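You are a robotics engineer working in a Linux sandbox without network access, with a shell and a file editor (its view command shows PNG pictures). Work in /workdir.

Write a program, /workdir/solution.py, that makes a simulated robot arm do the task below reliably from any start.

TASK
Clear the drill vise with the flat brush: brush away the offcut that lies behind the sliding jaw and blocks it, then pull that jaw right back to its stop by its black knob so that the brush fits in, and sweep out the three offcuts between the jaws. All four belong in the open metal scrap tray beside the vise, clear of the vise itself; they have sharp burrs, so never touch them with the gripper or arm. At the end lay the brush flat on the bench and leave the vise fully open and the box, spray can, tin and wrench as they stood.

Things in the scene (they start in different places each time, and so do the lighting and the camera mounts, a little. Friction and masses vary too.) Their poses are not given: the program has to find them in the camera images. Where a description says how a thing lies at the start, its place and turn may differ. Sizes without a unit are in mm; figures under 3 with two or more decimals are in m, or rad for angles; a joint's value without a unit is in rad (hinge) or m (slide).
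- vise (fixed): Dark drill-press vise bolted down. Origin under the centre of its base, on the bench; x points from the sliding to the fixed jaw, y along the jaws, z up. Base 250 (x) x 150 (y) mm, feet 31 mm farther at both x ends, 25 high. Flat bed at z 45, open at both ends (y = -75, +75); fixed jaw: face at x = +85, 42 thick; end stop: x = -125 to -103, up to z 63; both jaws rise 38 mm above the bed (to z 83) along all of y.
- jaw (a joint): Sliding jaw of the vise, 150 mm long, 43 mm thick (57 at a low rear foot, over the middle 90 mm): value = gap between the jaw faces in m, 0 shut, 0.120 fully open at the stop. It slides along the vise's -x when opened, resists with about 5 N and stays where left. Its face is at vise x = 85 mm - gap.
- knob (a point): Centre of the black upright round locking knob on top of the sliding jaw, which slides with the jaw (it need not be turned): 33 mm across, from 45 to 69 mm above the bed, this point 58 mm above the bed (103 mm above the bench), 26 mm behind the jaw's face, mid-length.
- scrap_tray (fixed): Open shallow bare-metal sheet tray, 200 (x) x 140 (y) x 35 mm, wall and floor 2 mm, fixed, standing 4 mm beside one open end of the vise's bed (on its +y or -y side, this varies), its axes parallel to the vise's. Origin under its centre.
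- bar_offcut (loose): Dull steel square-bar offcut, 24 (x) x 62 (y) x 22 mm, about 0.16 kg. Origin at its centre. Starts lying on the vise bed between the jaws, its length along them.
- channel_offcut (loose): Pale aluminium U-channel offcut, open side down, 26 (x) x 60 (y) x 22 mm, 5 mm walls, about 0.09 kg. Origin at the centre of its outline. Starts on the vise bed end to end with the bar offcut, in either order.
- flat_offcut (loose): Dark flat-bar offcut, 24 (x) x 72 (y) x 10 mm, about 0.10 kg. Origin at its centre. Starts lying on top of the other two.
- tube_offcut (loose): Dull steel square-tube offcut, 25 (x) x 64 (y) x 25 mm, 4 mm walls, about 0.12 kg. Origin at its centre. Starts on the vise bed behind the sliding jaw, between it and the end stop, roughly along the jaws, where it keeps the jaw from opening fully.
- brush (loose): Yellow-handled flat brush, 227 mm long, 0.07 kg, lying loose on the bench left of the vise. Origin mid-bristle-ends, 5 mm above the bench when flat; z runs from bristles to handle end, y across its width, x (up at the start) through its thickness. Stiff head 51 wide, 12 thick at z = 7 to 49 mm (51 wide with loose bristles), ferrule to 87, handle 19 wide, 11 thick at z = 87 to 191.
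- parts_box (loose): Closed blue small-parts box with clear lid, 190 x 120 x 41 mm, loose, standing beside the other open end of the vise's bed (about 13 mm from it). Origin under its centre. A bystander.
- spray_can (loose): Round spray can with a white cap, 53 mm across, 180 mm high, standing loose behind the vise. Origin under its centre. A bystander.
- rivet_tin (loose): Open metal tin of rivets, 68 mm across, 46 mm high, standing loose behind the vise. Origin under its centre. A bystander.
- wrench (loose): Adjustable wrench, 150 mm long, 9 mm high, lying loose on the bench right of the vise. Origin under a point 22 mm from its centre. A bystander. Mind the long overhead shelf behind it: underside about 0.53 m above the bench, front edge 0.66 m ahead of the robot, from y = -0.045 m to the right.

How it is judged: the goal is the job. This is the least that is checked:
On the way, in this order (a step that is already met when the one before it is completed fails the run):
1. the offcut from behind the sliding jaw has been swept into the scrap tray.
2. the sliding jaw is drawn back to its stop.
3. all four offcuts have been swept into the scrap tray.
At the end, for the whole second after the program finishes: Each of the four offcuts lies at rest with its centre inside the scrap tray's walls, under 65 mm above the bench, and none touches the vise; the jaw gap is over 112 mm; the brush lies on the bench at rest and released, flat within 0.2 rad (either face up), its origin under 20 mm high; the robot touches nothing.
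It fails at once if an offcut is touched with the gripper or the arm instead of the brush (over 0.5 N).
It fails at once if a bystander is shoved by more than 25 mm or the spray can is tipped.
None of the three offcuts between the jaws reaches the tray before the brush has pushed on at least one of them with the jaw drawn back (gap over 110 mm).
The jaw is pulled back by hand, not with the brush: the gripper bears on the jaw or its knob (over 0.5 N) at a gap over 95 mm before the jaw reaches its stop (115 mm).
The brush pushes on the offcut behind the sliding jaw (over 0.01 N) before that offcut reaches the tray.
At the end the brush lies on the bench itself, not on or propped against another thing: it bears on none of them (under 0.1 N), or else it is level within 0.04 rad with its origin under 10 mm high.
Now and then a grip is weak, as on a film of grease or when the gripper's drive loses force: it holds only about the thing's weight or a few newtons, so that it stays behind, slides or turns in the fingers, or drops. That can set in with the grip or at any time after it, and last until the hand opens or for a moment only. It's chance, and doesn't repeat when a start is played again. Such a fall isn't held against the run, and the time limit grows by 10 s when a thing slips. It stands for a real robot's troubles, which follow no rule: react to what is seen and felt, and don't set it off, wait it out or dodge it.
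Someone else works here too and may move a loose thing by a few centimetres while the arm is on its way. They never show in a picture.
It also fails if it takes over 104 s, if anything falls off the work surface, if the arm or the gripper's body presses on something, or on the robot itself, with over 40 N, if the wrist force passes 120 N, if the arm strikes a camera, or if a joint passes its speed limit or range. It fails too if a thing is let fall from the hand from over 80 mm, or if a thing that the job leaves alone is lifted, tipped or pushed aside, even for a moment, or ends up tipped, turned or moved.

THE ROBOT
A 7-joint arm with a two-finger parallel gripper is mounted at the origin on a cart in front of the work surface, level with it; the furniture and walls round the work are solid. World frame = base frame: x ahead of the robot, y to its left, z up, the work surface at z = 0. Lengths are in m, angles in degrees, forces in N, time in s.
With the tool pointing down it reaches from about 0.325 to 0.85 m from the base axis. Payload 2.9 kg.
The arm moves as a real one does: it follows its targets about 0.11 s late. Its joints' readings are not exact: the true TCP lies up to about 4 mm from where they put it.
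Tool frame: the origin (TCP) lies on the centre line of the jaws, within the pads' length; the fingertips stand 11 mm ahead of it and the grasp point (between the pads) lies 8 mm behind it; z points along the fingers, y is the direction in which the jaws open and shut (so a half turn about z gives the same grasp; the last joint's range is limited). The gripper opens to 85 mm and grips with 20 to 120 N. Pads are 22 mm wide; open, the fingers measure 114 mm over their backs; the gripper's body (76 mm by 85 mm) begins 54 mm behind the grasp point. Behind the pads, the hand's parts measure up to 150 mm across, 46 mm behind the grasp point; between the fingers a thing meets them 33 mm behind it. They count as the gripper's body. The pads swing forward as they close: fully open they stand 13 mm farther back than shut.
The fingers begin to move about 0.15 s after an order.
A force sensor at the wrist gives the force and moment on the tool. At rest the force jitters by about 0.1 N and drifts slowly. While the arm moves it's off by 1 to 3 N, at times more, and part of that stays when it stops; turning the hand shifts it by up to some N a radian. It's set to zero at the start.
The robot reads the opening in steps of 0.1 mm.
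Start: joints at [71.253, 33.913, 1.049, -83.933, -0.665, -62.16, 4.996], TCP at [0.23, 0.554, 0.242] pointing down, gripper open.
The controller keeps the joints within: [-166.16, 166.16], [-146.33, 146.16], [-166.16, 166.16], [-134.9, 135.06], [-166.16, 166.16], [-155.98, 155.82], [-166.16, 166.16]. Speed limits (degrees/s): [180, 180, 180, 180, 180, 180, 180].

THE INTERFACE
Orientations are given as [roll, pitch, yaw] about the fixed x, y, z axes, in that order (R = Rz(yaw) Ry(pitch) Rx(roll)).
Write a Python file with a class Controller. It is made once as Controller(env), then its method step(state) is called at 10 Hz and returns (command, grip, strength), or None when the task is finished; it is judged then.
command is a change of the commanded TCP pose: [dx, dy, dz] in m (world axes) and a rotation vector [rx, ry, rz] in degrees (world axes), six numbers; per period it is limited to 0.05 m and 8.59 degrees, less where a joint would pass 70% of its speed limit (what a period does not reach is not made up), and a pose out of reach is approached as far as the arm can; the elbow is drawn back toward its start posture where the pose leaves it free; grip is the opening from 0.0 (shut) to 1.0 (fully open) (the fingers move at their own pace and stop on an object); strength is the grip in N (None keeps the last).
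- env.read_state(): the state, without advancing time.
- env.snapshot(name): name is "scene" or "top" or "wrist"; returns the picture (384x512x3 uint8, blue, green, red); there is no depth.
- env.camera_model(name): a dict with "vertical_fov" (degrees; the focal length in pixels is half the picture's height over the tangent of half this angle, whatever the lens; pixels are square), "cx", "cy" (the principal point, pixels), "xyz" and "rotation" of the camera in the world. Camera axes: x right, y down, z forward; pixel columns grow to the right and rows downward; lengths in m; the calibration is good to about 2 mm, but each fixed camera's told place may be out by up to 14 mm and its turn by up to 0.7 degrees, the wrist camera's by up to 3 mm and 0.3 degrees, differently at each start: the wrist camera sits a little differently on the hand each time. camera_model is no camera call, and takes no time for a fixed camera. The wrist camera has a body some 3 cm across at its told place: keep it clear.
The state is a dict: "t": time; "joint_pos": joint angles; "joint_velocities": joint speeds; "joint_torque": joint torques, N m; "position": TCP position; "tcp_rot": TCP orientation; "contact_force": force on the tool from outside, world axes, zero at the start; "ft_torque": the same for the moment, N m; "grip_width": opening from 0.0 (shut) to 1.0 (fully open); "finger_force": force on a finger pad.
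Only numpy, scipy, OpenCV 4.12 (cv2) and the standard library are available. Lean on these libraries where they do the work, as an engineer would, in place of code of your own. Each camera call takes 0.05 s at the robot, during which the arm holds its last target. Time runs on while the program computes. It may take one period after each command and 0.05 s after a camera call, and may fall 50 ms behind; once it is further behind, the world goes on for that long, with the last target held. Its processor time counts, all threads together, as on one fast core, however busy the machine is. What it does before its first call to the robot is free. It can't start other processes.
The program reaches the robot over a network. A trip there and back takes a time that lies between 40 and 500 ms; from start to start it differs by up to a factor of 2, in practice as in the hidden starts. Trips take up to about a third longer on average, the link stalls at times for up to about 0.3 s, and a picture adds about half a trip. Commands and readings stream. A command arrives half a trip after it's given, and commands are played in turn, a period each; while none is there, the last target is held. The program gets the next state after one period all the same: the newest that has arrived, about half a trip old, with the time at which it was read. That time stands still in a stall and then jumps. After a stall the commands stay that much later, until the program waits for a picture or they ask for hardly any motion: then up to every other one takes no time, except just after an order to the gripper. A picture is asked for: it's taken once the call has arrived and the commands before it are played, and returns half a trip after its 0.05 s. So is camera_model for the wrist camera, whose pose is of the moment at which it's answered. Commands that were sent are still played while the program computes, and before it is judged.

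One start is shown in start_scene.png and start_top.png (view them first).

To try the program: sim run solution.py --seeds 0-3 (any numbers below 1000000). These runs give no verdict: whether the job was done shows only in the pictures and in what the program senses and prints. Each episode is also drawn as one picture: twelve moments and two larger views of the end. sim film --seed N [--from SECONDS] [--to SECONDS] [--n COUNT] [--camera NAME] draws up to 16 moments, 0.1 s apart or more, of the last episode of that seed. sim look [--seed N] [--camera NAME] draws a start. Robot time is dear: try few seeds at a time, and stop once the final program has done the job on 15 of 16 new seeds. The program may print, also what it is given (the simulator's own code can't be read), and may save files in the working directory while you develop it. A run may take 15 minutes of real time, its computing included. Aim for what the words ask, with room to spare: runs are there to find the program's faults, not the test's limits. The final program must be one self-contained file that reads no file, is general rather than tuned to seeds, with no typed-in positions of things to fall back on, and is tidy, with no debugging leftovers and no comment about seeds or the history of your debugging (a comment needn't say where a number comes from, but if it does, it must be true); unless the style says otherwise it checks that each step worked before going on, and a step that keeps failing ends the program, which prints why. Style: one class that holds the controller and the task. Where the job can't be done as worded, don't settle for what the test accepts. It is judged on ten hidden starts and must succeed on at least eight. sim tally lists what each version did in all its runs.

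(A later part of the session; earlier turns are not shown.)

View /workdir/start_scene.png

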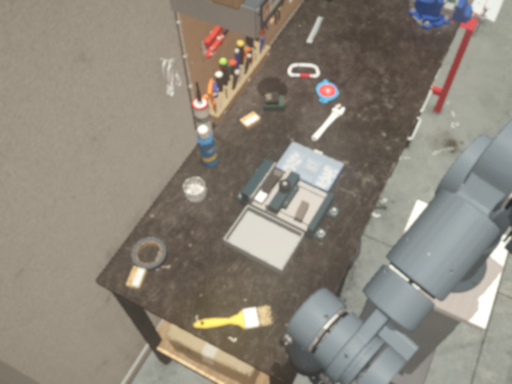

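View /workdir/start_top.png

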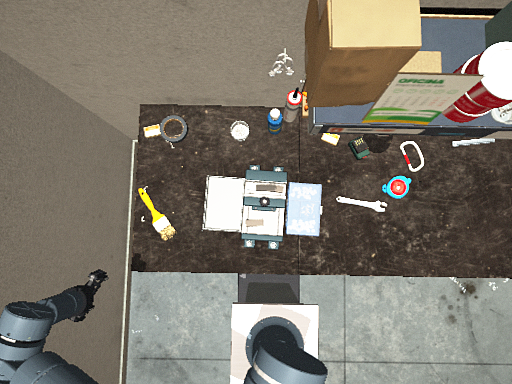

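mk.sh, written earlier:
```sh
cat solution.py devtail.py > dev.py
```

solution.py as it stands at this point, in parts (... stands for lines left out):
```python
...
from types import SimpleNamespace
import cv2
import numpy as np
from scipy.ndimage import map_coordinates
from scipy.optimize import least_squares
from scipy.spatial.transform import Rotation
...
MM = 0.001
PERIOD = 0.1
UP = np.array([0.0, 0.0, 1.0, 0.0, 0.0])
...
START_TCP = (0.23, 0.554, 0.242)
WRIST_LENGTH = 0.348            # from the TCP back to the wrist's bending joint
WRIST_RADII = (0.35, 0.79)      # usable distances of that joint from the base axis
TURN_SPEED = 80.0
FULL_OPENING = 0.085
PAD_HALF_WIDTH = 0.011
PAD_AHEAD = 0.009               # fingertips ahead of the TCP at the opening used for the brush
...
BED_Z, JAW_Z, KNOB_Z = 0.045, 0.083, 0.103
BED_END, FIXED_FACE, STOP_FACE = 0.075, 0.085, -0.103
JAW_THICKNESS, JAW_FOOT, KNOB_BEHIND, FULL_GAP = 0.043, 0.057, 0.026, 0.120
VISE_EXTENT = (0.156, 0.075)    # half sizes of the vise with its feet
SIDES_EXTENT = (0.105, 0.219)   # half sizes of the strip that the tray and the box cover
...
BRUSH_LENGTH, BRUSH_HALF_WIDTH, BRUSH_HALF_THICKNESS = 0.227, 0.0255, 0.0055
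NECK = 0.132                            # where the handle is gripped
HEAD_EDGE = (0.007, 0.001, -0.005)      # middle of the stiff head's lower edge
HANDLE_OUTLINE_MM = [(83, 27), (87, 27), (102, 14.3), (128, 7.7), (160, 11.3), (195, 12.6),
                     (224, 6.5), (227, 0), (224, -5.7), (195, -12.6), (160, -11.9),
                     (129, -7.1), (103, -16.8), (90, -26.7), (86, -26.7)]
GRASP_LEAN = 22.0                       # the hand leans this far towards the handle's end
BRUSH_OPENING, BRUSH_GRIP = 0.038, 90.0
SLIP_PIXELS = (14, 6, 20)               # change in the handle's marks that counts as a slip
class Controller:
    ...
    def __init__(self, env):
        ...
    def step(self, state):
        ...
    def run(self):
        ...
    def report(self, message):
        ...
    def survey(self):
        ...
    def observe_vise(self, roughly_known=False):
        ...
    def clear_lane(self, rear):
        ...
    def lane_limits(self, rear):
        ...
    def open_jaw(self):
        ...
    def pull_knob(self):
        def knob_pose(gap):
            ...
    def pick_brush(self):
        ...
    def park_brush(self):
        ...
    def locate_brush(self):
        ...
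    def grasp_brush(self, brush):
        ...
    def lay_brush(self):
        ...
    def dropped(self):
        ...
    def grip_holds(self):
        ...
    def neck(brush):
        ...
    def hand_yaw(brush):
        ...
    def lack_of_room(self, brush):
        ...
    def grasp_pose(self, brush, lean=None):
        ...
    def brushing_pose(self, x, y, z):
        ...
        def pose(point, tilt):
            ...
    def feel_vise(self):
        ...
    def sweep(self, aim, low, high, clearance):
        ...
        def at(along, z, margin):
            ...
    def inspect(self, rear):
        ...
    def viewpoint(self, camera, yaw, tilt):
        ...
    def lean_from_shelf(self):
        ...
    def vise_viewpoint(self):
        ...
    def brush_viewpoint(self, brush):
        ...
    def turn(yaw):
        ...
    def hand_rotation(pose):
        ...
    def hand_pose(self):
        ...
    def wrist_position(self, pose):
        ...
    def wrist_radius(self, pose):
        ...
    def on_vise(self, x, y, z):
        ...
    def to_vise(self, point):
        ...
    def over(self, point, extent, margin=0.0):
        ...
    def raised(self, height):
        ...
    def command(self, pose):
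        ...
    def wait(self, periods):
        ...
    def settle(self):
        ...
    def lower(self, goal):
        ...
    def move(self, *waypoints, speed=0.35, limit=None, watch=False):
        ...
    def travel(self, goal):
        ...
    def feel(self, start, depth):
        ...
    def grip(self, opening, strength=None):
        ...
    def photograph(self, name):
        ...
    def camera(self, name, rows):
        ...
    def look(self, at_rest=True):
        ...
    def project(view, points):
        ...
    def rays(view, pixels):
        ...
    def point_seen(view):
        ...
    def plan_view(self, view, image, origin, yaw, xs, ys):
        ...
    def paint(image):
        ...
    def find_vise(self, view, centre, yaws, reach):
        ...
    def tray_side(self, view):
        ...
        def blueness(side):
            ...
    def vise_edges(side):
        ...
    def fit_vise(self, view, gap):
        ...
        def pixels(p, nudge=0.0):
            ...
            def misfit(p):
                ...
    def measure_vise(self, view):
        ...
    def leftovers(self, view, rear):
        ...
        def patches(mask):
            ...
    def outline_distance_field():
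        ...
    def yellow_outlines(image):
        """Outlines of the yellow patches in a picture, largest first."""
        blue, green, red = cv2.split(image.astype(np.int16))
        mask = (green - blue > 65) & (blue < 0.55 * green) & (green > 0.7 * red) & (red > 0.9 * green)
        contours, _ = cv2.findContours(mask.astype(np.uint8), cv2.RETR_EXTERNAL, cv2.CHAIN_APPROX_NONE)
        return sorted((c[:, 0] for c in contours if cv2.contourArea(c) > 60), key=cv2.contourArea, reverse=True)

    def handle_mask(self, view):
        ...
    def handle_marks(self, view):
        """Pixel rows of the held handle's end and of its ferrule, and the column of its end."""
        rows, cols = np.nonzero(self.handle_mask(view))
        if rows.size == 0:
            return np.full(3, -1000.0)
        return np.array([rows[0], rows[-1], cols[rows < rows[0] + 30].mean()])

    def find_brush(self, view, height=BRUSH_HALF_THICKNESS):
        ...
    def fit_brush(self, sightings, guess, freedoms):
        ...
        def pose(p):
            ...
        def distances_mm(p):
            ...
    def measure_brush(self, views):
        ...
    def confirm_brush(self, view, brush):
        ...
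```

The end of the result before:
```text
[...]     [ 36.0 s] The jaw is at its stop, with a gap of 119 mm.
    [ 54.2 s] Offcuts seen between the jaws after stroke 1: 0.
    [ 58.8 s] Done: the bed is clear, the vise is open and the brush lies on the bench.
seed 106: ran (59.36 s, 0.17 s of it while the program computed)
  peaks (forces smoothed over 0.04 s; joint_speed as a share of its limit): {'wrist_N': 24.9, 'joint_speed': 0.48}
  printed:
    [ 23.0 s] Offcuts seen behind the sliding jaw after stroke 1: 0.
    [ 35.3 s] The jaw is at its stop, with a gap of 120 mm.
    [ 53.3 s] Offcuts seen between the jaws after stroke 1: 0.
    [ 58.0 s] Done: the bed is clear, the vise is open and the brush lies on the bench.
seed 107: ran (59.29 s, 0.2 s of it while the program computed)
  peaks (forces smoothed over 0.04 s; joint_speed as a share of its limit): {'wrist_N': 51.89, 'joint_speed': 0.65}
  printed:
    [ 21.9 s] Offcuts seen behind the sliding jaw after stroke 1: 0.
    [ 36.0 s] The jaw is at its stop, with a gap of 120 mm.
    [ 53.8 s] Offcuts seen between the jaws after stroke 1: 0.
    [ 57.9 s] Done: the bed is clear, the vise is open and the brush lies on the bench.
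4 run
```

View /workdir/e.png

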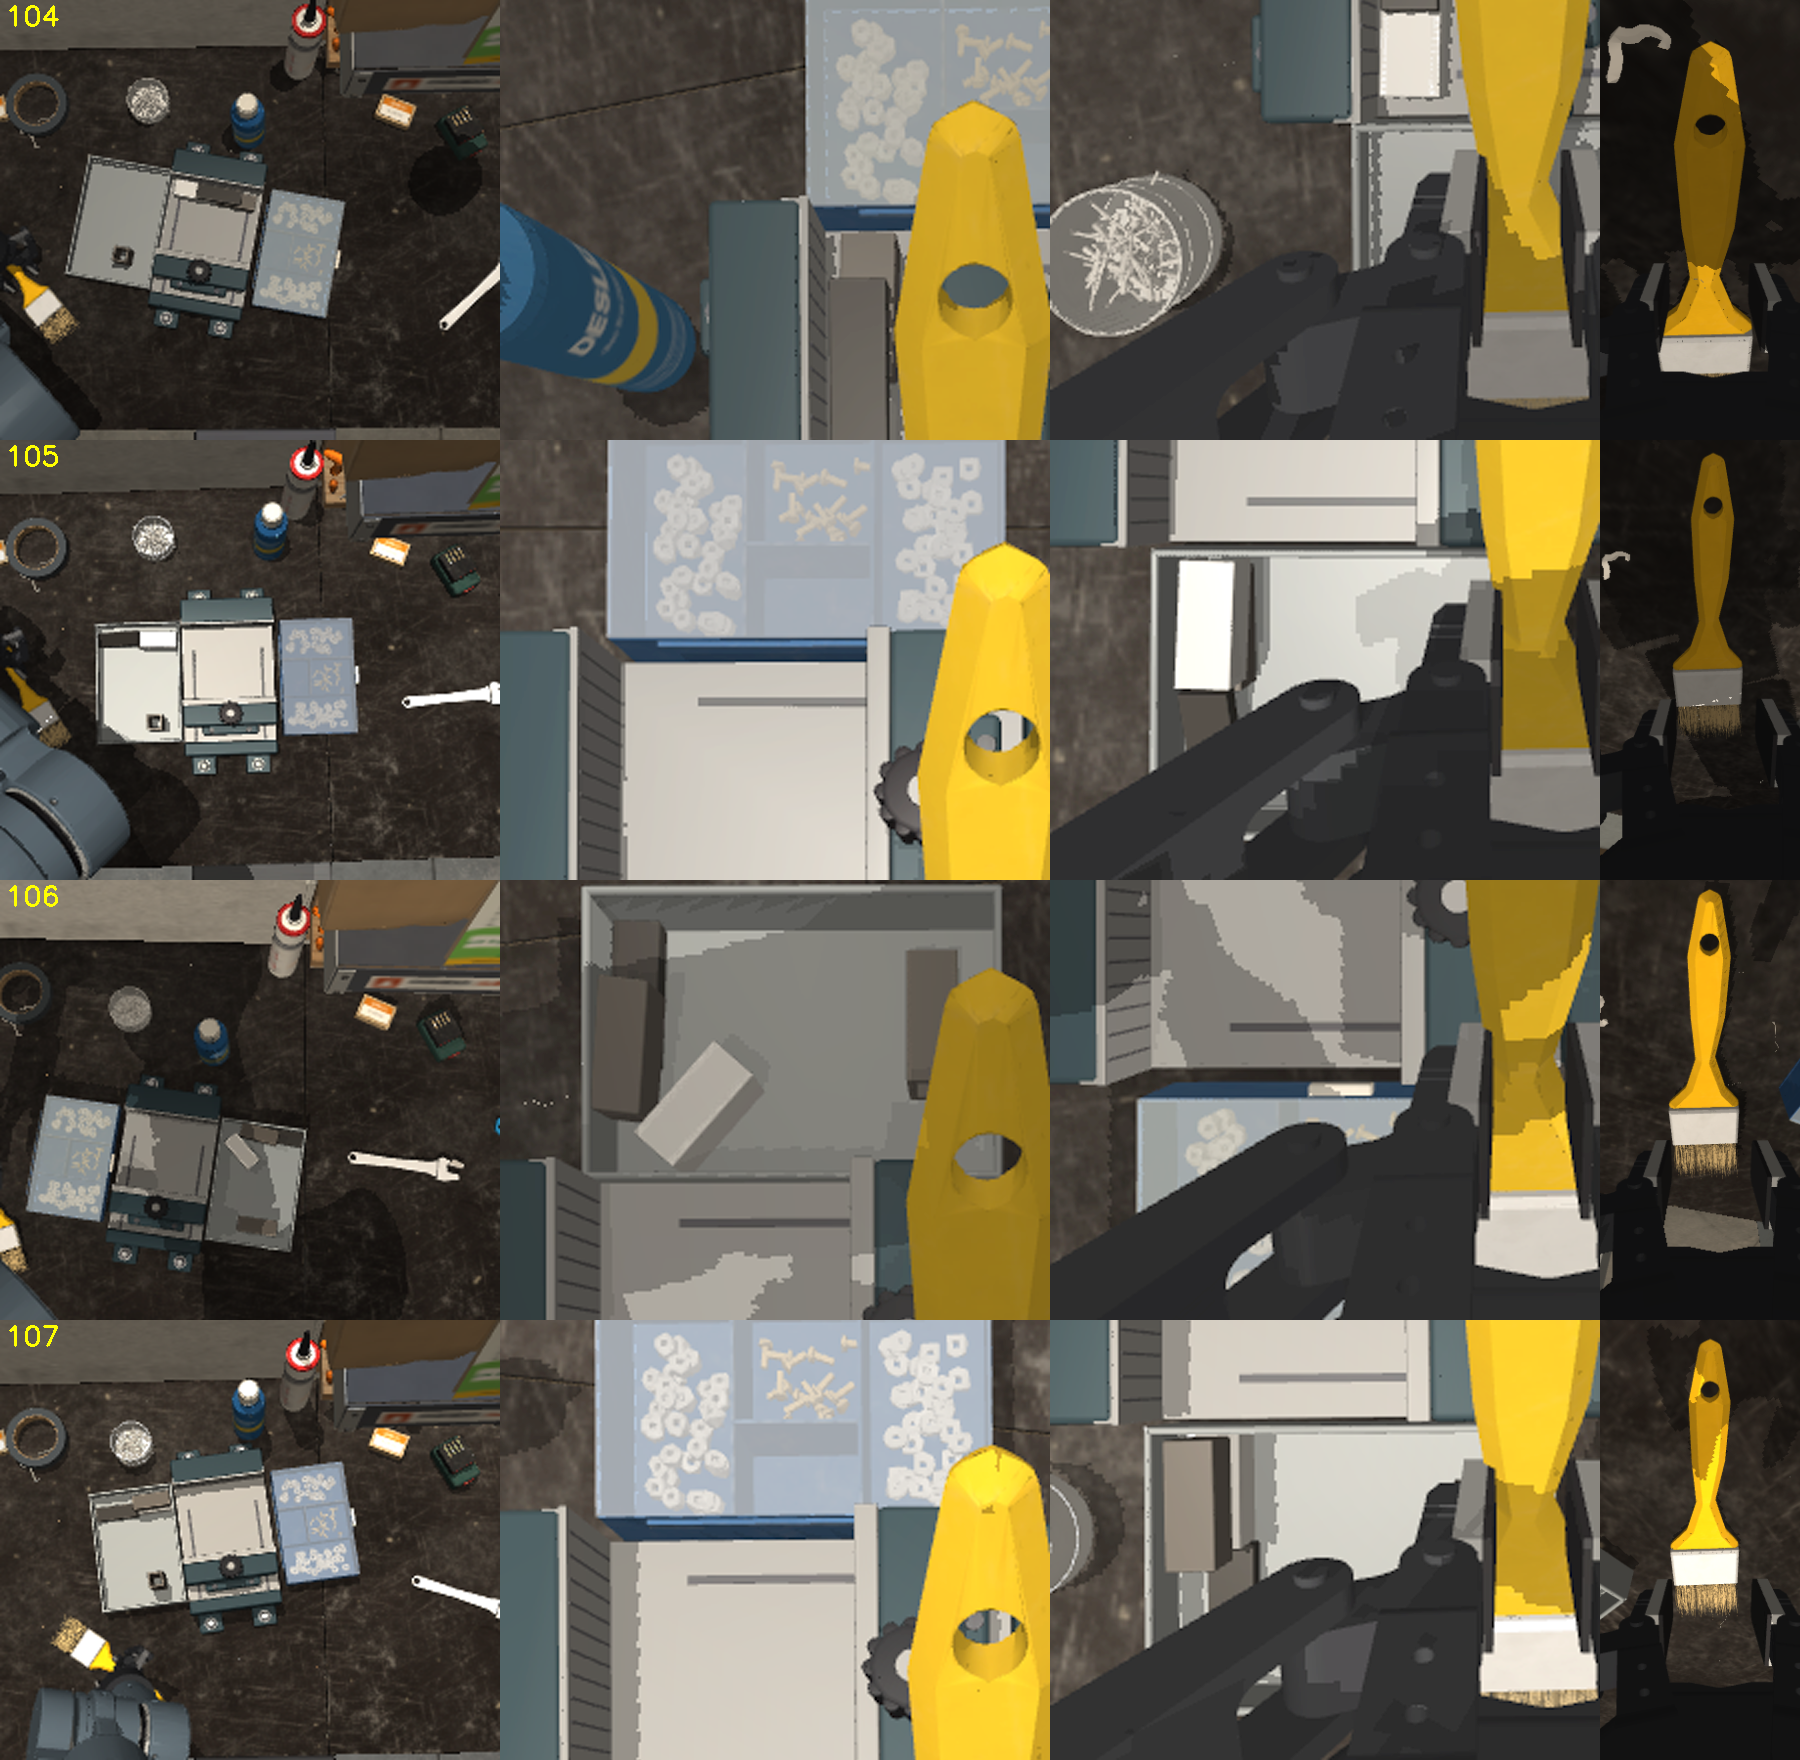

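```bash
cd /workdir && sim film --seed 104 --from 37.5 --to 47 --n 16 --camera wrist; sim film --seed 104 --from 25 --to 30 --n 8 --camera wrist
```

```text
picture: /workdir/pics/part_12_104.png
picture: /workdir/pics/part_13_104.png
```

View /workdir/pics/part_12_104.png

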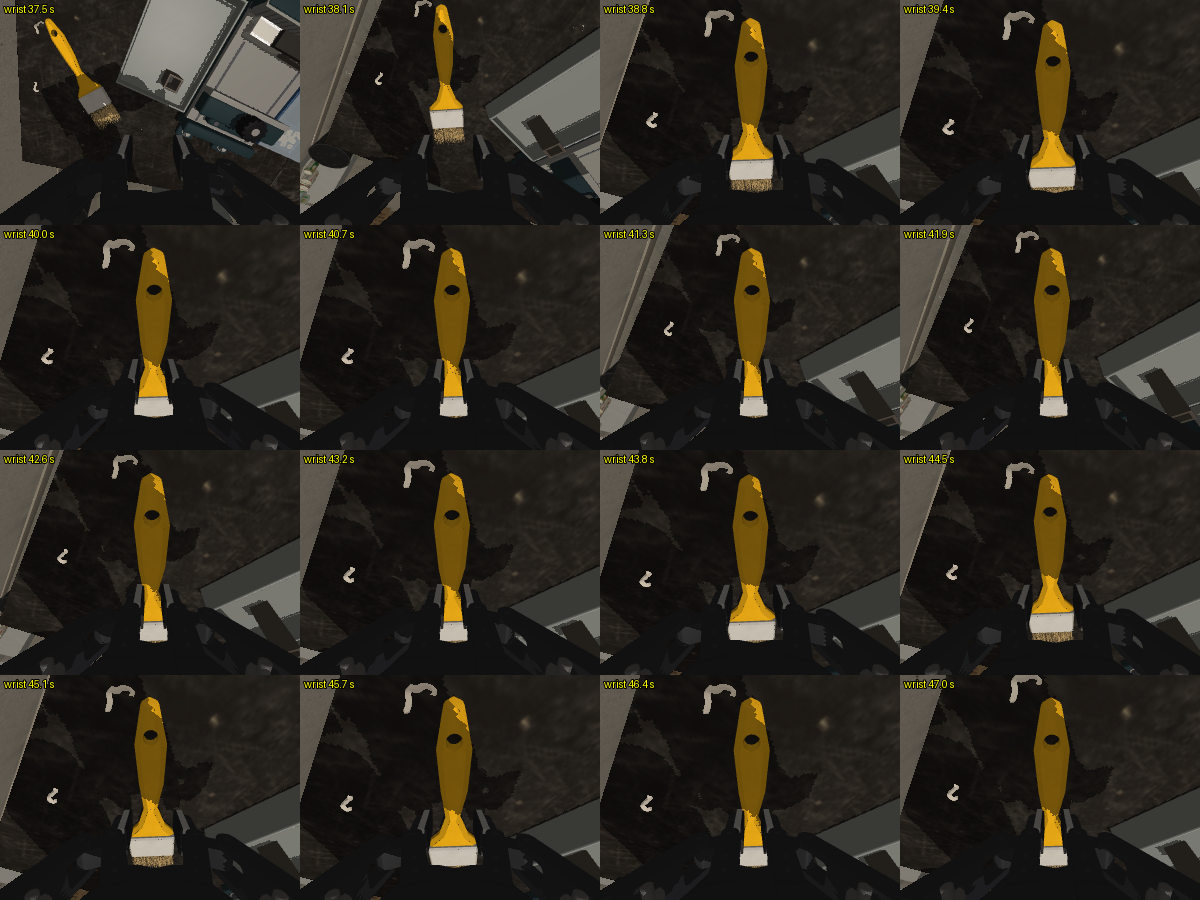

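```bash
cd /workdir && for t in 40.7 41.4 46.6 47.3; do sim film --seed 104 --from $t --to $t --n 1 --camera wrist; done; python3 - <<'E'
import cv2,glob,numpy as np
from solution import Controller as C
ps=sorted(glob.glob('pics/part_*_104.png'),key=lambda p:int(p.split('_')[1]))[-4:]
T=[]
for p in ps:
    im=cv2.imread(p)[:,:600]; im=cv2.resize(im,(512,384),interpolation=cv2.INTER_AREA)
    print(p,im[150,258],im[200,258],im[150,240],im[260,258])
    o=C.yellow_outlines(im); print([int(cv2.contourArea(c)) for c in o])
    d=im.copy(); cv2.drawContours(d,[c[:,None] for c in o],-1,(0,0,255),1); T.append(d[:,150:370])
cv2.imwrite('m.png',cv2.resize(np.hstack(T),None,fx=1.6,fy=1.6))
E
```

View /workdir/m.png

```text
picture: /workdir/pics/part_14_104.png
picture: /workdir/pics/part_15_104.png
picture: /workdir/pics/part_16_104.png
picture: /workdir/pics/part_17_104.png
pics/part_14_104.png [ 10  84 116] [ 11  85 117] [ 10  82 113] [ 20 163 226]
[10242]
pics/part_15_104.png [ 10  84 116] [ 10  85 117] [ 10  83 115] [ 20 163 226]
[10230]
pics/part_16_104.png [ 10  84 116] [ 11  85 117] [ 10  83 115] [ 20 164 226]
[10269]
pics/part_17_104.png [ 10  84 116] [ 11  85 117] [ 10  83 115] [ 20 163 226]
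[10266]
```

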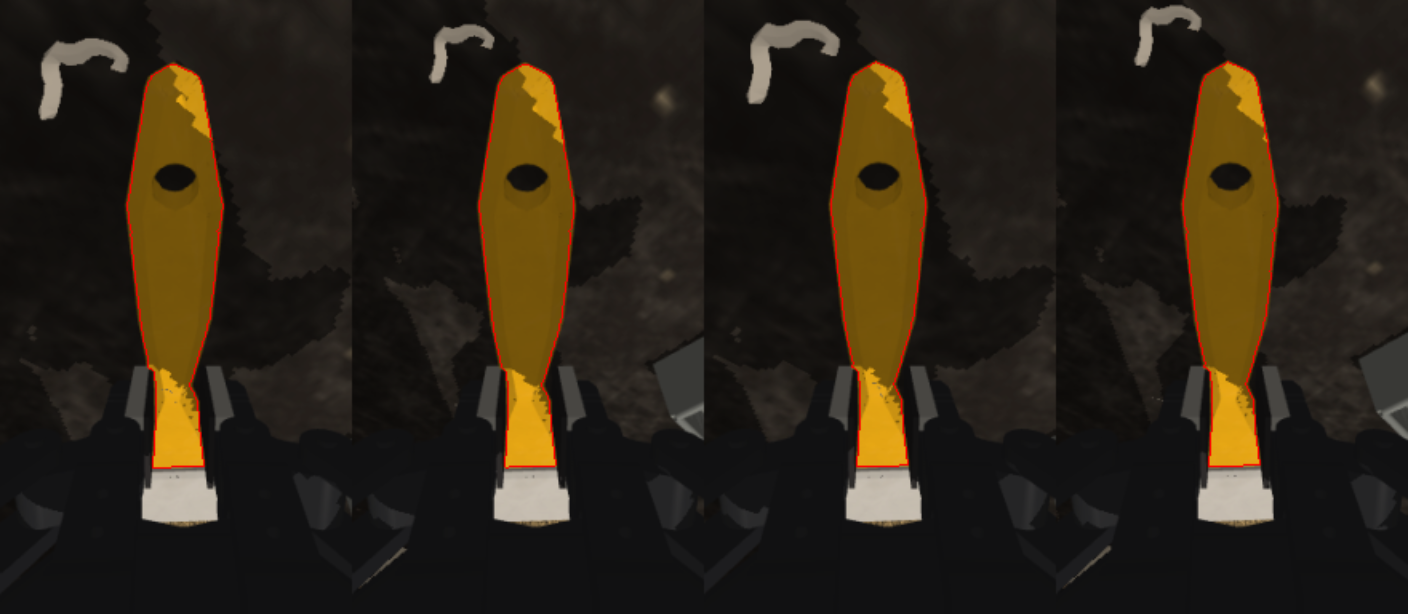

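```bash
cd /workdir && sh mk.sh && cat >> dev.py <<'E'
_s=Controller.step
def _st(s,st):
    if st['t']>49: s.program=iter(())
    return _s(s,st)
Controller.step=_st
E
sim run dev.py --seeds 104 | cut -c1-180
```

```text
seed 104: ran (50.46 s, 0.21 s of it while the program computed)
  peaks (forces smoothed over 0.04 s; joint_speed as a share of its limit): {'wrist_N': 7.66, 'joint_speed': 0.28}
  printed:
      3.8-  3.8  measure_vise: origin=[0.5666 0.115  0.    ] yaw=-10.9192 gap=0.0429 side=1.0
      0.0-  3.8 survey: None
      5.7-  5.7   measure_brush: pos=[0.4043 0.3445 0.0055] rot=[38.6  0.   0. ] misfit=0.5094 on_bench=1.0
      7.1-  7.1    confirm_brush: pos=[0.4026 0.3423 0.0055] rot=[38.4  0.   0. ] misfit=0.9843 on_bench=1.0
      9.0-  9.0    handle_marks: [ 37.     280.     261.0482]
      9.9-  9.9    handle_marks: [ 37.     292.     261.1368]
      5.7-  9.9   grasp_brush: False
    [  9.9 s] The brush is not in the hand as needed; trying again.
      9.9- 12.1   lay_brush: None
     13.0- 13.0    confirm_brush: pos=[0.4018 0.3415 0.0055] rot=[38.9  0.   0. ] misfit=0.615 on_bench=1.0
     14.8- 14.8    handle_marks: [ 34.     283.     261.1727]
     15.7- 15.7    handle_marks: [ 34.     291.     261.3232]
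     12.1- 15.7   grasp_brush: False
    [ 15.7 s] The brush is not in the hand as needed; trying again.
     15.7- 17.9   lay_brush: None
     19.0- 19.0    confirm_brush: pos=[0.401  0.3433 0.0055] rot=[38.7  0.   0. ] misfit=0.6758 on_bench=1.0
     20.7- 20.7    handle_marks: [ 34.     283.     260.7921]
     21.6- 21.6    handle_marks: [ 34.     292.     260.8272]
     17.9- 21.6   grasp_brush: False
    [ 21.6 s] The brush is not in the hand as needed; trying again.
     21.6- 23.7   lay_brush: None
     24.7- 24.7    confirm_brush: pos=[0.4016 0.3426 0.0055] rot=[38.9  0.   0. ] misfit=0.6477 on_bench=1.0
     26.4- 26.4    handle_marks: [ 33.     283.     261.0723]
     27.3- 27.3    handle_marks: [ 33.     291.     261.2409]
     23.7- 27.3   grasp_brush: False
    [ 27.3 s] The brush is not in the hand as needed; trying again.
     27.3- 29.4   lay_brush: None
     30.4- 30.4    confirm_brush: pos=[0.402  0.3422 0.0055] rot=[38.8  0.   0. ] misfit=0.6467 on_bench=1.0
     32.1- 32.1    handle_marks: [ 33.     283.     262.0976]
     33.0- 33.0    handle_marks: [ 33.     291.     262.3269]
     29.4- 33.0   grasp_brush: False
    [ 33.0 s] The brush is not in the hand as needed; trying again.
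     33.0- 35.1   lay_brush: None
     36.1- 36.1    confirm_brush: pos=[0.4016 0.3436 0.0055] rot=[38.4  0.   0. ] misfit=0.6385 on_bench=1.0
     37.7- 37.7    handle_marks: [ 32.     283.     261.5766]
     38.6- 38.6    handle_marks: [ 32.    291.    261.665]
     35.1- 38.6   grasp_brush: False
    [ 38.6 s] The brush is not in the hand as needed; trying again.
     38.6- 40.9   lay_brush: None
     42.0- 42.0    confirm_brush: pos=[0.4008 0.3438 0.0055] rot=[38.7  0.   0. ] misfit=0.6819 on_bench=1.0
     43.8- 43.8    handle_marks: [ 34.     279.     261.4476]
     44.7- 44.7    handle_marks: [ 34.     291.     261.5505]
     40.9- 44.7   grasp_brush: False
    [ 44.7 s] The brush is not in the hand as needed; trying again.
     44.7- 46.9   lay_brush: None
     47.8- 47.8    confirm_brush: pos=[0.4005 0.3432 0.0055] rot=[38.7  0.   0. ] misfit=0.6455 on_bench=1.0
seed 104 drawn, picture: /workdir/pics/film_36_104.png
1 run
```

```bash
cd /workdir && python3 - <<'E'
import cv2,glob,numpy as np,pickle
from types import SimpleNamespace
from solution import Controller as C
log,views=pickle.load(open(sorted(glob.glob('d/run_*.pkl'))[-1],'rb'))
T=[]
for i,v in enumerate(views[:10]):
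    im=v['view'].image
    print(i,v['tag'],round(v['state']['t'],1),im[150,258],im[270,258],im[286,258])
    if i>=3:
        o=C.yellow_outlines(im);d=im.copy(); cv2.drawContours(d,[c[:,None] for c in o],-1,(0,0,255),1); T.append(d[:,190:330])
cv2.imwrite('m.png',cv2.resize(np.hstack(T),None,fx=1.8,fy=1.8))
E
```

View /workdir/m.png

```text
0 survey 0.2 [53 60 67] [37 43 45] [170 156 156]
1 survey 3.8 [197 202 202] [54 59 63] [54 59 65]
2 clear_lane/pick_brush 5.7 [ 59  90 114] [82 90 97] [73 79 85]
3 clear_lane/pick_brush/grasp_brush 7.1 [ 57 168 202] [127 253 255] [255 255 255]
4 clear_lane/pick_brush/grasp_brush 9.0 [ 80 207 240] [143 255 255] [153 255 255]
5 clear_lane/pick_brush/grasp_brush 9.9 [ 58 171 203] [112 252 255] [120 253 255]
6 clear_lane/pick_brush/grasp_brush 13.0 [ 58 169 202] [130 255 255] [255 255 255]
7 clear_lane/pick_brush/grasp_brush 14.8 [ 77 205 240] [144 255 255] [154 255 255]
8 clear_lane/pick_brush/grasp_brush 15.7 [ 57 170 204] [111 252 255] [121 252 255]
9 clear_lane/pick_brush/grasp_brush 19.0 [ 58 169 203] [131 255 255] [255 255 255]
```

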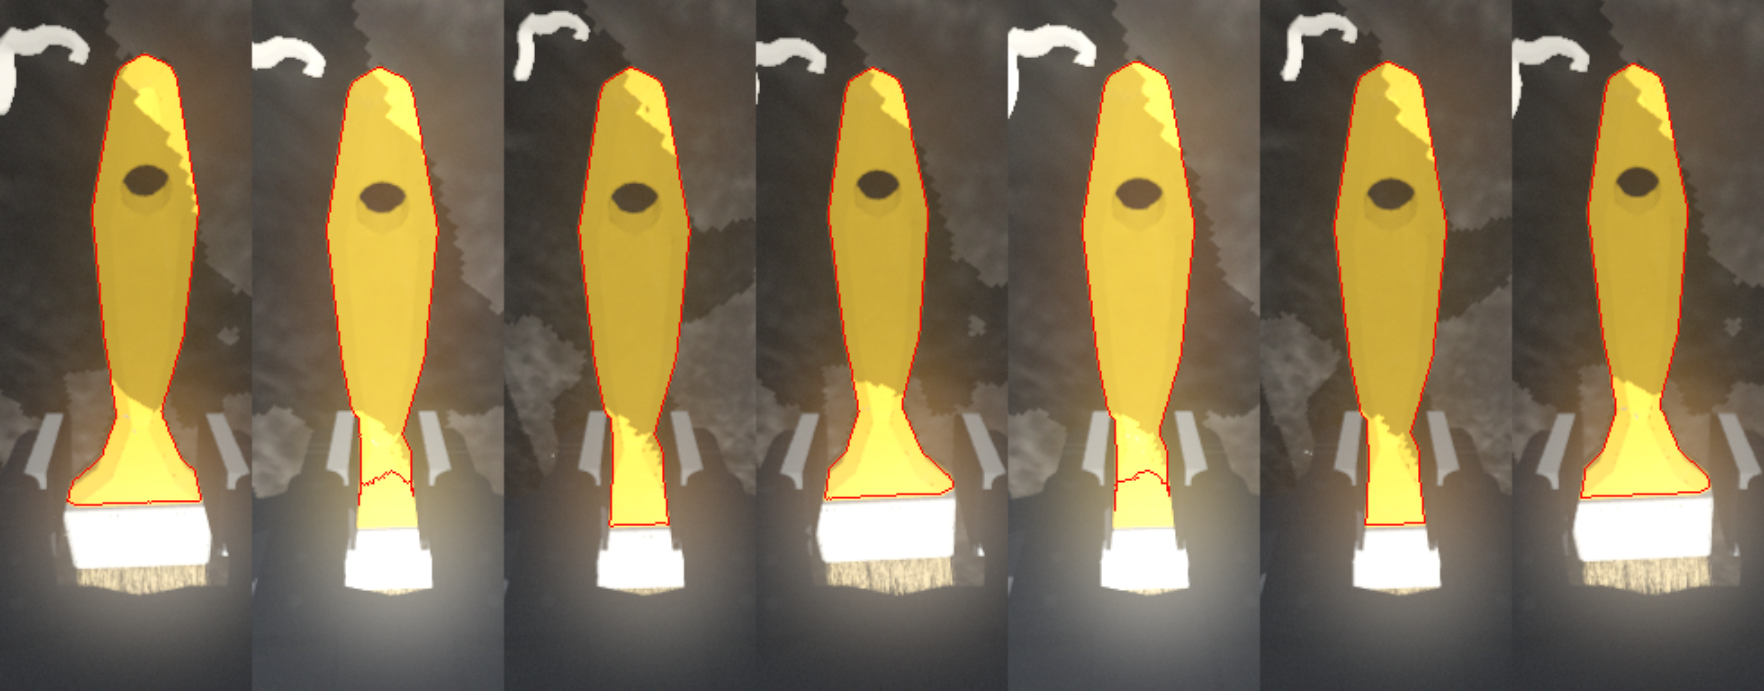

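```bash
cd /workdir && cp solution.py v17.py && python3 - <<'E'
s=open('solution.py').read()
def rep(a,b):
    global s
    assert s.count(a)==1,(a,s.count(a))
    s=s.replace(a,b)
rep('''        mask = (green - blue > 65) & (blue < 0.55 * green) & (green > 0.7 * red) & (red > 0.9 * green)
''','''        vivid = (blue < 0.55 * green) | (green > 245)       # overexposed yellow turns pale
        mask = (green - blue > 65) & vivid & (green > 0.7 * red) & (red > 0.9 * green)
''')
rep('''        return np.array([rows[0], rows[-1], cols[rows < rows[0] + 30].mean()])
''','''        # Glare can cut the mask short, so the ferrule is put where the colour fades most steeply.
        first, middle = max(rows[-1] - 20, 0), int(cols[rows > rows[-1] - 30].mean())
        blue, green, _ = view.image[first:first + 80, max(middle - 5, 0):middle + 6].mean(axis=1).T
        colour = (green - blue) / (green + 10)
        fading = (colour[:-3] - colour[3:]) * (colour[:-3] > 0.5 * np.minimum.accumulate(colour)[:-3] )
        return np.array([rows[0], first + fading.argmax(), cols[rows < rows[0] + 30].mean()])
''')
s=s.replace('''        fading = (colour[:-3] - colour[3:]) * (colour[:-3] > 0.5 * np.minimum.accumulate(colour)[:-3] )
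''','''        fading = colour[:-3] - colour[3:]
''')
open('solution.py','w').write(s)
E
cat > t_marks.py <<'E'
import cv2,glob,numpy as np,pickle
from types import SimpleNamespace
from solution import Controller as C
from v17 import Controller as O
c=C(None);o=O(None)
n=0;T=[]
for f in sorted(glob.glob('d/run_*.pkl')):
    try: log,views=pickle.load(open(f,'rb'))
    except Exception as e: continue
    out=[]
    for i,v in enumerate(views):
        im=v['view'].image; n+=1
        a=C.yellow_outlines(im);b=O.yellow_outlines(im)
        A=cv2.contourArea(a[0]) if a else 0;B=cv2.contourArea(b[0]) if b else 0
        if abs(A-B)>0.02*max(B,1): print('AREA',f,i,v['tag'],A,B)
        w=v['state']['grip_width']*85
        if v['name']=='wrist' and 8<w<22:
            m=c.handle_marks(v['view']);mo=o.handle_marks(v['view'])
            out.append('%d/%d(%d)'%(m[0],m[1],mo[1]))
    print(f[-12:],' '.join(out))
print(n)
E
python3 t_marks.py
```

```text
9973_610.pkl 7/281(282) 7/280(282) 8/280(281) 8/279(280) 15/287(289) 15/287(289) 15/287(288) 15/288(289)
AREA d/run_1799220074_632.pkl 4 clear_lane/pick_brush/grasp_brush 10686.5 10023.0
AREA d/run_1799220074_632.pkl 13 clear_lane/pick_brush/grasp_brush 11247.5 10497.0
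AREA d/run_1799220074_632.pkl 20 clear_lane/pick_brush 143.0 138.5
AREA d/run_1799220074_632.pkl 23 clear_lane/pick_brush 154.0 149.5
0074_632.pkl 33/265(266) 34/265(266) 34/265(266) 35/264(265) 31/268(269) 32/267(269) 32/268(268)
0377_578.pkl 37/291(293) 37/291(292) 37/291(292) 38/290(291) 38/293(295) 38/293(294) 38/293(294) 38/295(296)
0398_555.pkl 49/296(297) 49/296(297) 50/296(297) 50/296(297) 45/293(294) 46/293(294) 45/293(294) 47/290(291)
0410_632.pkl 44/293(294) 45/292(294) 44/292(294) 45/292(293) 42/291(292) 36/288(290) 36/288(290) 35/288(290) 37/286(287)
0751_563.pkl 45/293(294) 45/293(294) 45/293(294) 46/292(293) 43/292(293) 43/292(293) 43/292(293) 41/296(297)
0771_572.pkl 43/292(293) 44/291(293) 44/292(292) 44/291(292) 43/291(293) 43/291(292) 43/291(292) 43/291(292)
0777_570.pkl 49/293(295) 49/293(294) 49/293(294) 50/295(296) 48/293(294) 48/293(294) 49/293(294) 48/293(293)
0812_556.pkl 42/293(294) 42/293(294) 42/293(294) 43/293(294) 42/293(294) 42/293(294) 53/282(283) 45/294(295) 45/294(295) 43/293(294) 44/293(294) 43/293(294) 42/295(296)
1542_522.pkl 48/291(292) 48/290(292) 47/291(292) 48/290(291) 45/289(290) 46/289(290) 56/273(274) 46/291(292) 46/291(292) 46/290(291) 46/290(291) 46/290(291) 56/314(316) 56/314(316) 49/290(291) 49/290(291) 49/290(291) 50/289(290)
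AREA d/run_1799221846_553.pkl 20 clear_lane/pick_brush 176.5 166.0
1846_553.pkl 44/291(292) 44/291(292) 44/291(292) 45/291(292) 45/292(293) 45/292(293) 46/291(292) 47/291(292) 59/313(315) 59/313(315) 45/291(292) 45/291(292) 45/290(291) 45/290(291) 45/290(291) 47/288(289)
2279_500.pkl 35/294(295) 35/294(295) 37/285(286) 32/291(292) 32/291(292) 32/291(292) 60/319(321) 57/316(318) 40/293(295) 40/293(294) 40/293(294) 41/293(294) 33/292(294) 33/292(293) 33/292(293) 32/294(295)
2592_582.pkl 36/290(291) 36/290(291) 37/290(291) 37/289(290) 36/291(292) 37/290(291) 36/290(292) 78/323(324) 78/323(325) 25/289(290) 25/288(289) 27/279(280) 34/290(291) 34/290(291) 33/290(291) 34/290(290)
AREA d/run_1799223161_503.pkl 22 clear_lane/pick_brush/grasp_brush 11072.0 10782.5
3161_503.pkl 35/290(291) 35/283(284) 30/290(291) 30/289(291) 29/290(290) 30/289(290) 36/290(291) 36/290(291) 37/293(293) 37/292(293) 37/292(293) 38/290(290)
3354_568.pkl 34/292(293) 34/292(293) 34/292(293) 34/291(292) 27/291(292) 27/290(291) 26/290(291) 28/288(289)
3398_489.pkl 41/290(292) 41/290(292) 41/290(291) 42/290(291) 33/288(290) 33/288(290) 33/288(290) 40/289(290) 41/289(290) 40/289(290) 45/284(285)
AREA d/run_1799224410_566.pkl 4 clear_lane/pick_brush/grasp_brush 10875.5 10085.0
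AREA d/run_1799224410_566.pkl 7 clear_lane/pick_brush/grasp_brush 11127.0 10317.0
AREA d/run_1799224410_566.pkl 10 clear_lane/pick_brush/grasp_brush 11096.5 10254.5
AREA d/run_1799224410_566.pkl 13 clear_lane/pick_brush/grasp_brush 11142.0 10329.5
AREA d/run_1799224410_566.pkl 16 clear_lane/pick_brush/grasp_brush 11183.5 10383.5
AREA d/run_1799224410_566.pkl 19 clear_lane/pick_brush/grasp_brush 11239.0 10449.5
AREA d/run_1799224410_566.pkl 22 clear_lane/pick_brush/grasp_brush 11093.5 10275.5
4410_566.pkl 37/291(280) 37/291(292) 34/291(283) 34/290(291) 34/291(283) 34/291(292) 33/291(283) 33/290(291) 33/291(283) 33/290(291) 32/290(283) 32/290(291) 34/291(279) 34/290(291)
411
```

```bash
cd /workdir && cat > t_dark.py <<'E'
import cv2,glob,numpy as np,pickle
from types import SimpleNamespace
from solution import Controller as C
c=C(None)
def outl(image,th):
    blue, green, red = cv2.split(image.astype(np.int16))
    mask=(((green-blue>th)&(blue<0.55*green))|((green>245)&(green-blue>65)))&(green > 0.7 * red) & (red > 0.9 * green)
    cs,_=cv2.findContours(mask.astype(np.uint8), cv2.RETR_EXTERNAL, cv2.CHAIN_APPROX_NONE)
    return sorted(cs,key=cv2.contourArea,reverse=True)
R=[]
for f in sorted(glob.glob('d/run_*.pkl')):
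    try: log,views=pickle.load(open(f,'rb'))
    except Exception as e: continue
    for i,v in enumerate(views):
        im=v['view'].image
        a=outl(im,65);b=outl(im,40)
        if not a or cv2.contourArea(a[0])<200: continue
        m=cv2.erode(cv2.fillPoly(np.zeros(im.shape[:2],np.uint8),b[:1],1),np.ones((3,3)))>0
        B,G,Rr=[x[m].astype(float) for x in cv2.split(im)]
        k=G>60
        R.append((np.percentile((G-B)[k],15),np.percentile((G/Rr)[k],15),np.percentile((B/G)[k&(G<245)],85) if (k&(G<245)).any() else 0,cv2.contourArea(b[0])/cv2.contourArea(a[0]),f[-12:],i,v['name'],v['tag'][-25:]))
for j,rev in ((0,0),(1,0),(2,1),(3,1)):
    print(j)
    for r in sorted(R,key=lambda r:r[j],reverse=bool(rev))[:8]: print('  ',np.round(r[:4],2),r[4:])
E
python3 t_dark.py
```

```text
0
   [73.    0.78  0.33  1.02] ('2592_582.pkl', 18, 'wrist', 'ne/pick_brush/grasp_brush')
   [75.    0.78  0.34  1.02] ('2592_582.pkl', 17, 'wrist', 'ne/pick_brush/grasp_brush')
   [81.    0.79  0.35  1.01] ('2592_582.pkl', 19, 'wrist', 'ne/pick_brush/grasp_brush')
   [86.    0.8   0.34  1.02] ('0410_632.pkl', 5, 'wrist', 'ne/pick_brush/grasp_brush')
   [86.    0.8   0.34  1.02] ('0410_632.pkl', 18, 'wrist', 'ne/pick_brush/grasp_brush')
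   [87.    0.8   0.32  1.04] ('0074_632.pkl', 21, 'wrist', 'clear_lane/pick_brush')
   [87.    0.8   0.32  1.04] ('0074_632.pkl', 24, 'wrist', 'clear_lane/pick_brush')
   [87.    0.81  0.34  1.01] ('0410_632.pkl', 7, 'wrist', 'clear_lane/inspect')
1
   [98.    0.78  0.32  1.02] ('3161_503.pkl', 23, 'wrist', 'ne/pick_brush/grasp_brush')
   [102.     0.78   0.34   1.03] ('3161_503.pkl', 17, 'wrist', 'clear_lane/feel_vise')
   [104.     0.78   0.33   1.01] ('3161_503.pkl', 25, 'wrist', 'clear_lane/inspect')
   [73.    0.78  0.33  1.02] ('2592_582.pkl', 18, 'wrist', 'ne/pick_brush/grasp_brush')
   [107.     0.78   0.33   1.01] ('3161_503.pkl', 10, 'wrist', 'clear_lane/inspect')
   [75.    0.78  0.34  1.02] ('2592_582.pkl', 17, 'wrist', 'ne/pick_brush/grasp_brush')
   [107.     0.78   0.33   1.03] ('3161_503.pkl', 20, 'wrist', 'clear_lane/pick_brush')
   [104.     0.79   0.34   1.03] ('3161_503.pkl', 11, 'wrist', 'clear_lane/park_brush')
2
   [213.     1.     0.53   1.  ] ('0777_570.pkl', 0, 'top', 'survey')
   [202.     1.     0.5    1.02] ('0074_632.pkl', 0, 'top', 'survey')
   [202.     1.     0.5    1.02] ('0410_632.pkl', 0, 'top', 'survey')
   [97.    0.85  0.49  1.01] ('4410_566.pkl', 2, 'wrist', 'clear_lane/pick_brush')
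   [198.     1.     0.48   1.03] ('0771_572.pkl', 0, 'top', 'survey')
   [104.     0.84   0.44   1.  ] ('0751_563.pkl', 6, 'wrist', 'clear_lane/feel_vise')
   [125.     0.88   0.43   1.  ] ('1542_522.pkl', 27, 'wrist', 'clear_lane/pick_brush')
   [90.    0.82  0.42  1.01] ('0751_563.pkl', 7, 'wrist', 'clear_lane/inspect')
3
   [145.     0.91   0.36   1.1 ] ('9973_610.pkl', 1, 'wrist', 'survey')
   [128.     0.85   0.36   1.07] ('0751_563.pkl', 10, 'wrist', 'open_jaw')
   [128.     0.84   0.33   1.07] ('2279_500.pkl', 1, 'wrist', 'survey')
   [129.     0.85   0.36   1.07] ('0751_563.pkl', 9, 'wrist', 'open_jaw')
   [116.     0.82   0.34   1.07] ('0771_572.pkl', 9, 'wrist', 'open_jaw')
   [116.     0.82   0.34   1.07] ('0771_572.pkl', 1, 'wrist', 'survey')
   [126.     0.83   0.34   1.07] ('2592_582.pkl', 1, 'wrist', 'survey')
   [128.     0.84   0.34   1.07] ('2592_582.pkl', 9, 'wrist', 'open_jaw')
/workdir/t_dark.py:21: RuntimeWarning: invalid value encountered in divide
  R.append((np.percentile((G-B)[k],15),np.percentile((G/Rr)[k],15),np.percentile((B/G)[k&(G<245)],85) if (k&(G<245)).any() else 0,cv2.contourArea(b[0])/cv2.contourArea(a[0]),f[-12:],i,v['name'],v['tag'][-25:]))
/workdir/t_dark.py:21: RuntimeWarning: divide by zero encountered in divide
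  R.append((np.percentile((G-B)[k],15),np.percentile((G/Rr)[k],15),np.percentile((B/G)[k&(G<245)],85) if (k&(G<245)).any() else 0,cv2.contourArea(b[0])/cv2.contourArea(a[0]),f[-12:],i,v['name'],v['tag'][-25:]))
```

```bash
cd /workdir && python3 - <<'E'
s=open('solution.py').read()
a='''        vivid = (blue < 0.55 * green) | (green > 245)       # overexposed yellow turns pale
        mask = (green - blue > 65) & vivid & (green > 0.7 * red) & (red > 0.9 * green)
'''
b='''        vivid = (green - blue > 50) & (blue < 0.55 * green)
        overexposed = (green > 245) & (blue < 185)
        mask = (vivid | overexposed) & (green > 0.7 * red) & (red > 0.9 * green)
'''
assert a in s
open('solution.py','w').write(s.replace(a,b))
E
cat > t_fb.py <<'E'
import cv2,glob,numpy as np,pickle
from types import SimpleNamespace
from solution import Controller as C
from v17 import Controller as O
c=C(None);o=O(None);n=0;mx=0
for f in sorted(glob.glob('d/run_*.pkl')):
    try: log,views=pickle.load(open(f,'rb'))
    except Exception as e: continue
    for i,v in enumerate(views):
        if v['held'] is not None or 8<v['state']['grip_width']*85<22: continue
        a=c.find_brush(v['view']);b=o.find_brush(v['view']);n+=1
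        if (a is None)!=(b is None): print('DIFF',f,i,v['tag'],a is None);continue
        if a is None: continue
        if v['name']=='wrist' and v['vise'] is not None and 'brush' in v['tag']:
            c.vise=o.vise=v['vise']
            a=c.fit_brush([(v['view'],a.outline)],a,3);b=o.fit_brush([(v['view'],b.outline)],b,3)
            if abs(a.misfit-b.misfit)>0.15: print('misfit',f[-12:],i,v['tag'],round(a.misfit,2),round(b.misfit,2))
        d=np.linalg.norm(c.neck(a)-c.neck(b))*1000
        if d>1.2: print(f[-12:],i,v['name'],v['tag'],round(d,1))
print(n)
E
python3 t_fb.py; python3 t_marks.py | grep -v AREA | cut -c1-200 | tail -6; ls d | head -30; ls pics | grep -c look
```

```text
misfit 0074_632.pkl 2 clear_lane/pick_brush 0.49 0.68
0074_632.pkl 20 top clear_lane/pick_brush 1.4
misfit 0410_632.pkl 2 clear_lane/pick_brush 0.49 0.67
misfit 0751_563.pkl 2 clear_lane/pick_brush 0.45 0.61
misfit 0751_563.pkl 8 clear_lane/park_brush 0.54 0.71
0771_572.pkl 0 top survey 1.3
misfit 0777_570.pkl 2 clear_lane/pick_brush 0.42 0.59
misfit 0777_570.pkl 17 clear_lane/park_brush 0.46 0.62
misfit 1542_522.pkl 2 clear_lane/pick_brush 0.56 0.73
misfit 1542_522.pkl 11 clear_lane/pick_brush 0.6 0.76
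misfit 1846_553.pkl 8 clear_lane/park_brush 0.47 0.65
misfit 1846_553.pkl 26 clear_lane/pick_brush 0.51 0.69
misfit 1846_553.pkl 31 clear_lane/pick_brush 0.54 0.7
2592_582.pkl 0 top survey 1.3
DIFF d/run_1799222592_582.pkl 9 open_jaw True
218
2592_582.pkl 36/290(291) 36/290(291) 37/290(291) 37/289(290) 36/291(292) 36/290(291) 36/290(292) 78/323(324) 78/323(325) 25/289(290) 25/288(289) 27/279(280) 33/290(291) 33/290(291) 33/290(291) 34/290(
3161_503.pkl 35/290(291) 34/283(284) 30/290(291) 30/289(291) 29/290(290) 30/289(290) 36/290(291) 36/290(291) 37/293(293) 37/292(293) 37/292(293) 38/290(290)
3354_568.pkl 34/292(293) 34/292(293) 34/292(293) 34/291(292) 27/291(292) 27/290(291) 26/290(291) 28/288(289)
3398_489.pkl 41/290(292) 41/290(292) 41/290(291) 42/290(291) 33/288(290) 33/288(290) 32/288(290) 40/289(290) 40/289(290) 40/289(290) 45/284(285)
4410_566.pkl 37/291(280) 37/291(292) 34/291(283) 34/290(291) 34/291(283) 34/291(292) 33/291(283) 33/290(291) 33/291(283) 33/290(291) 32/290(283) 32/290(291) 34/291(279) 34/290(291)
411
e1_1799218633183.pkl
e1_1799218718932.pkl
probe_1799217771200.pkl
run_1799219973_610.pkl
run_1799220074_632.pkl
run_1799220377_578.pkl
run_1799220398_555.pkl
run_1799220410_632.pkl
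run_1799220751_563.pkl
run_1799220771_572.pkl
run_1799220777_570.pkl
run_1799220812_556.pkl
run_1799221542_522.pkl
run_1799221846_553.pkl
run_1799222279_500.pkl
run_1799222592_582.pkl
run_1799223161_503.pkl
run_1799223354_568.pkl
run_1799223398_489.pkl
run_1799224410_566.pkl
74
```

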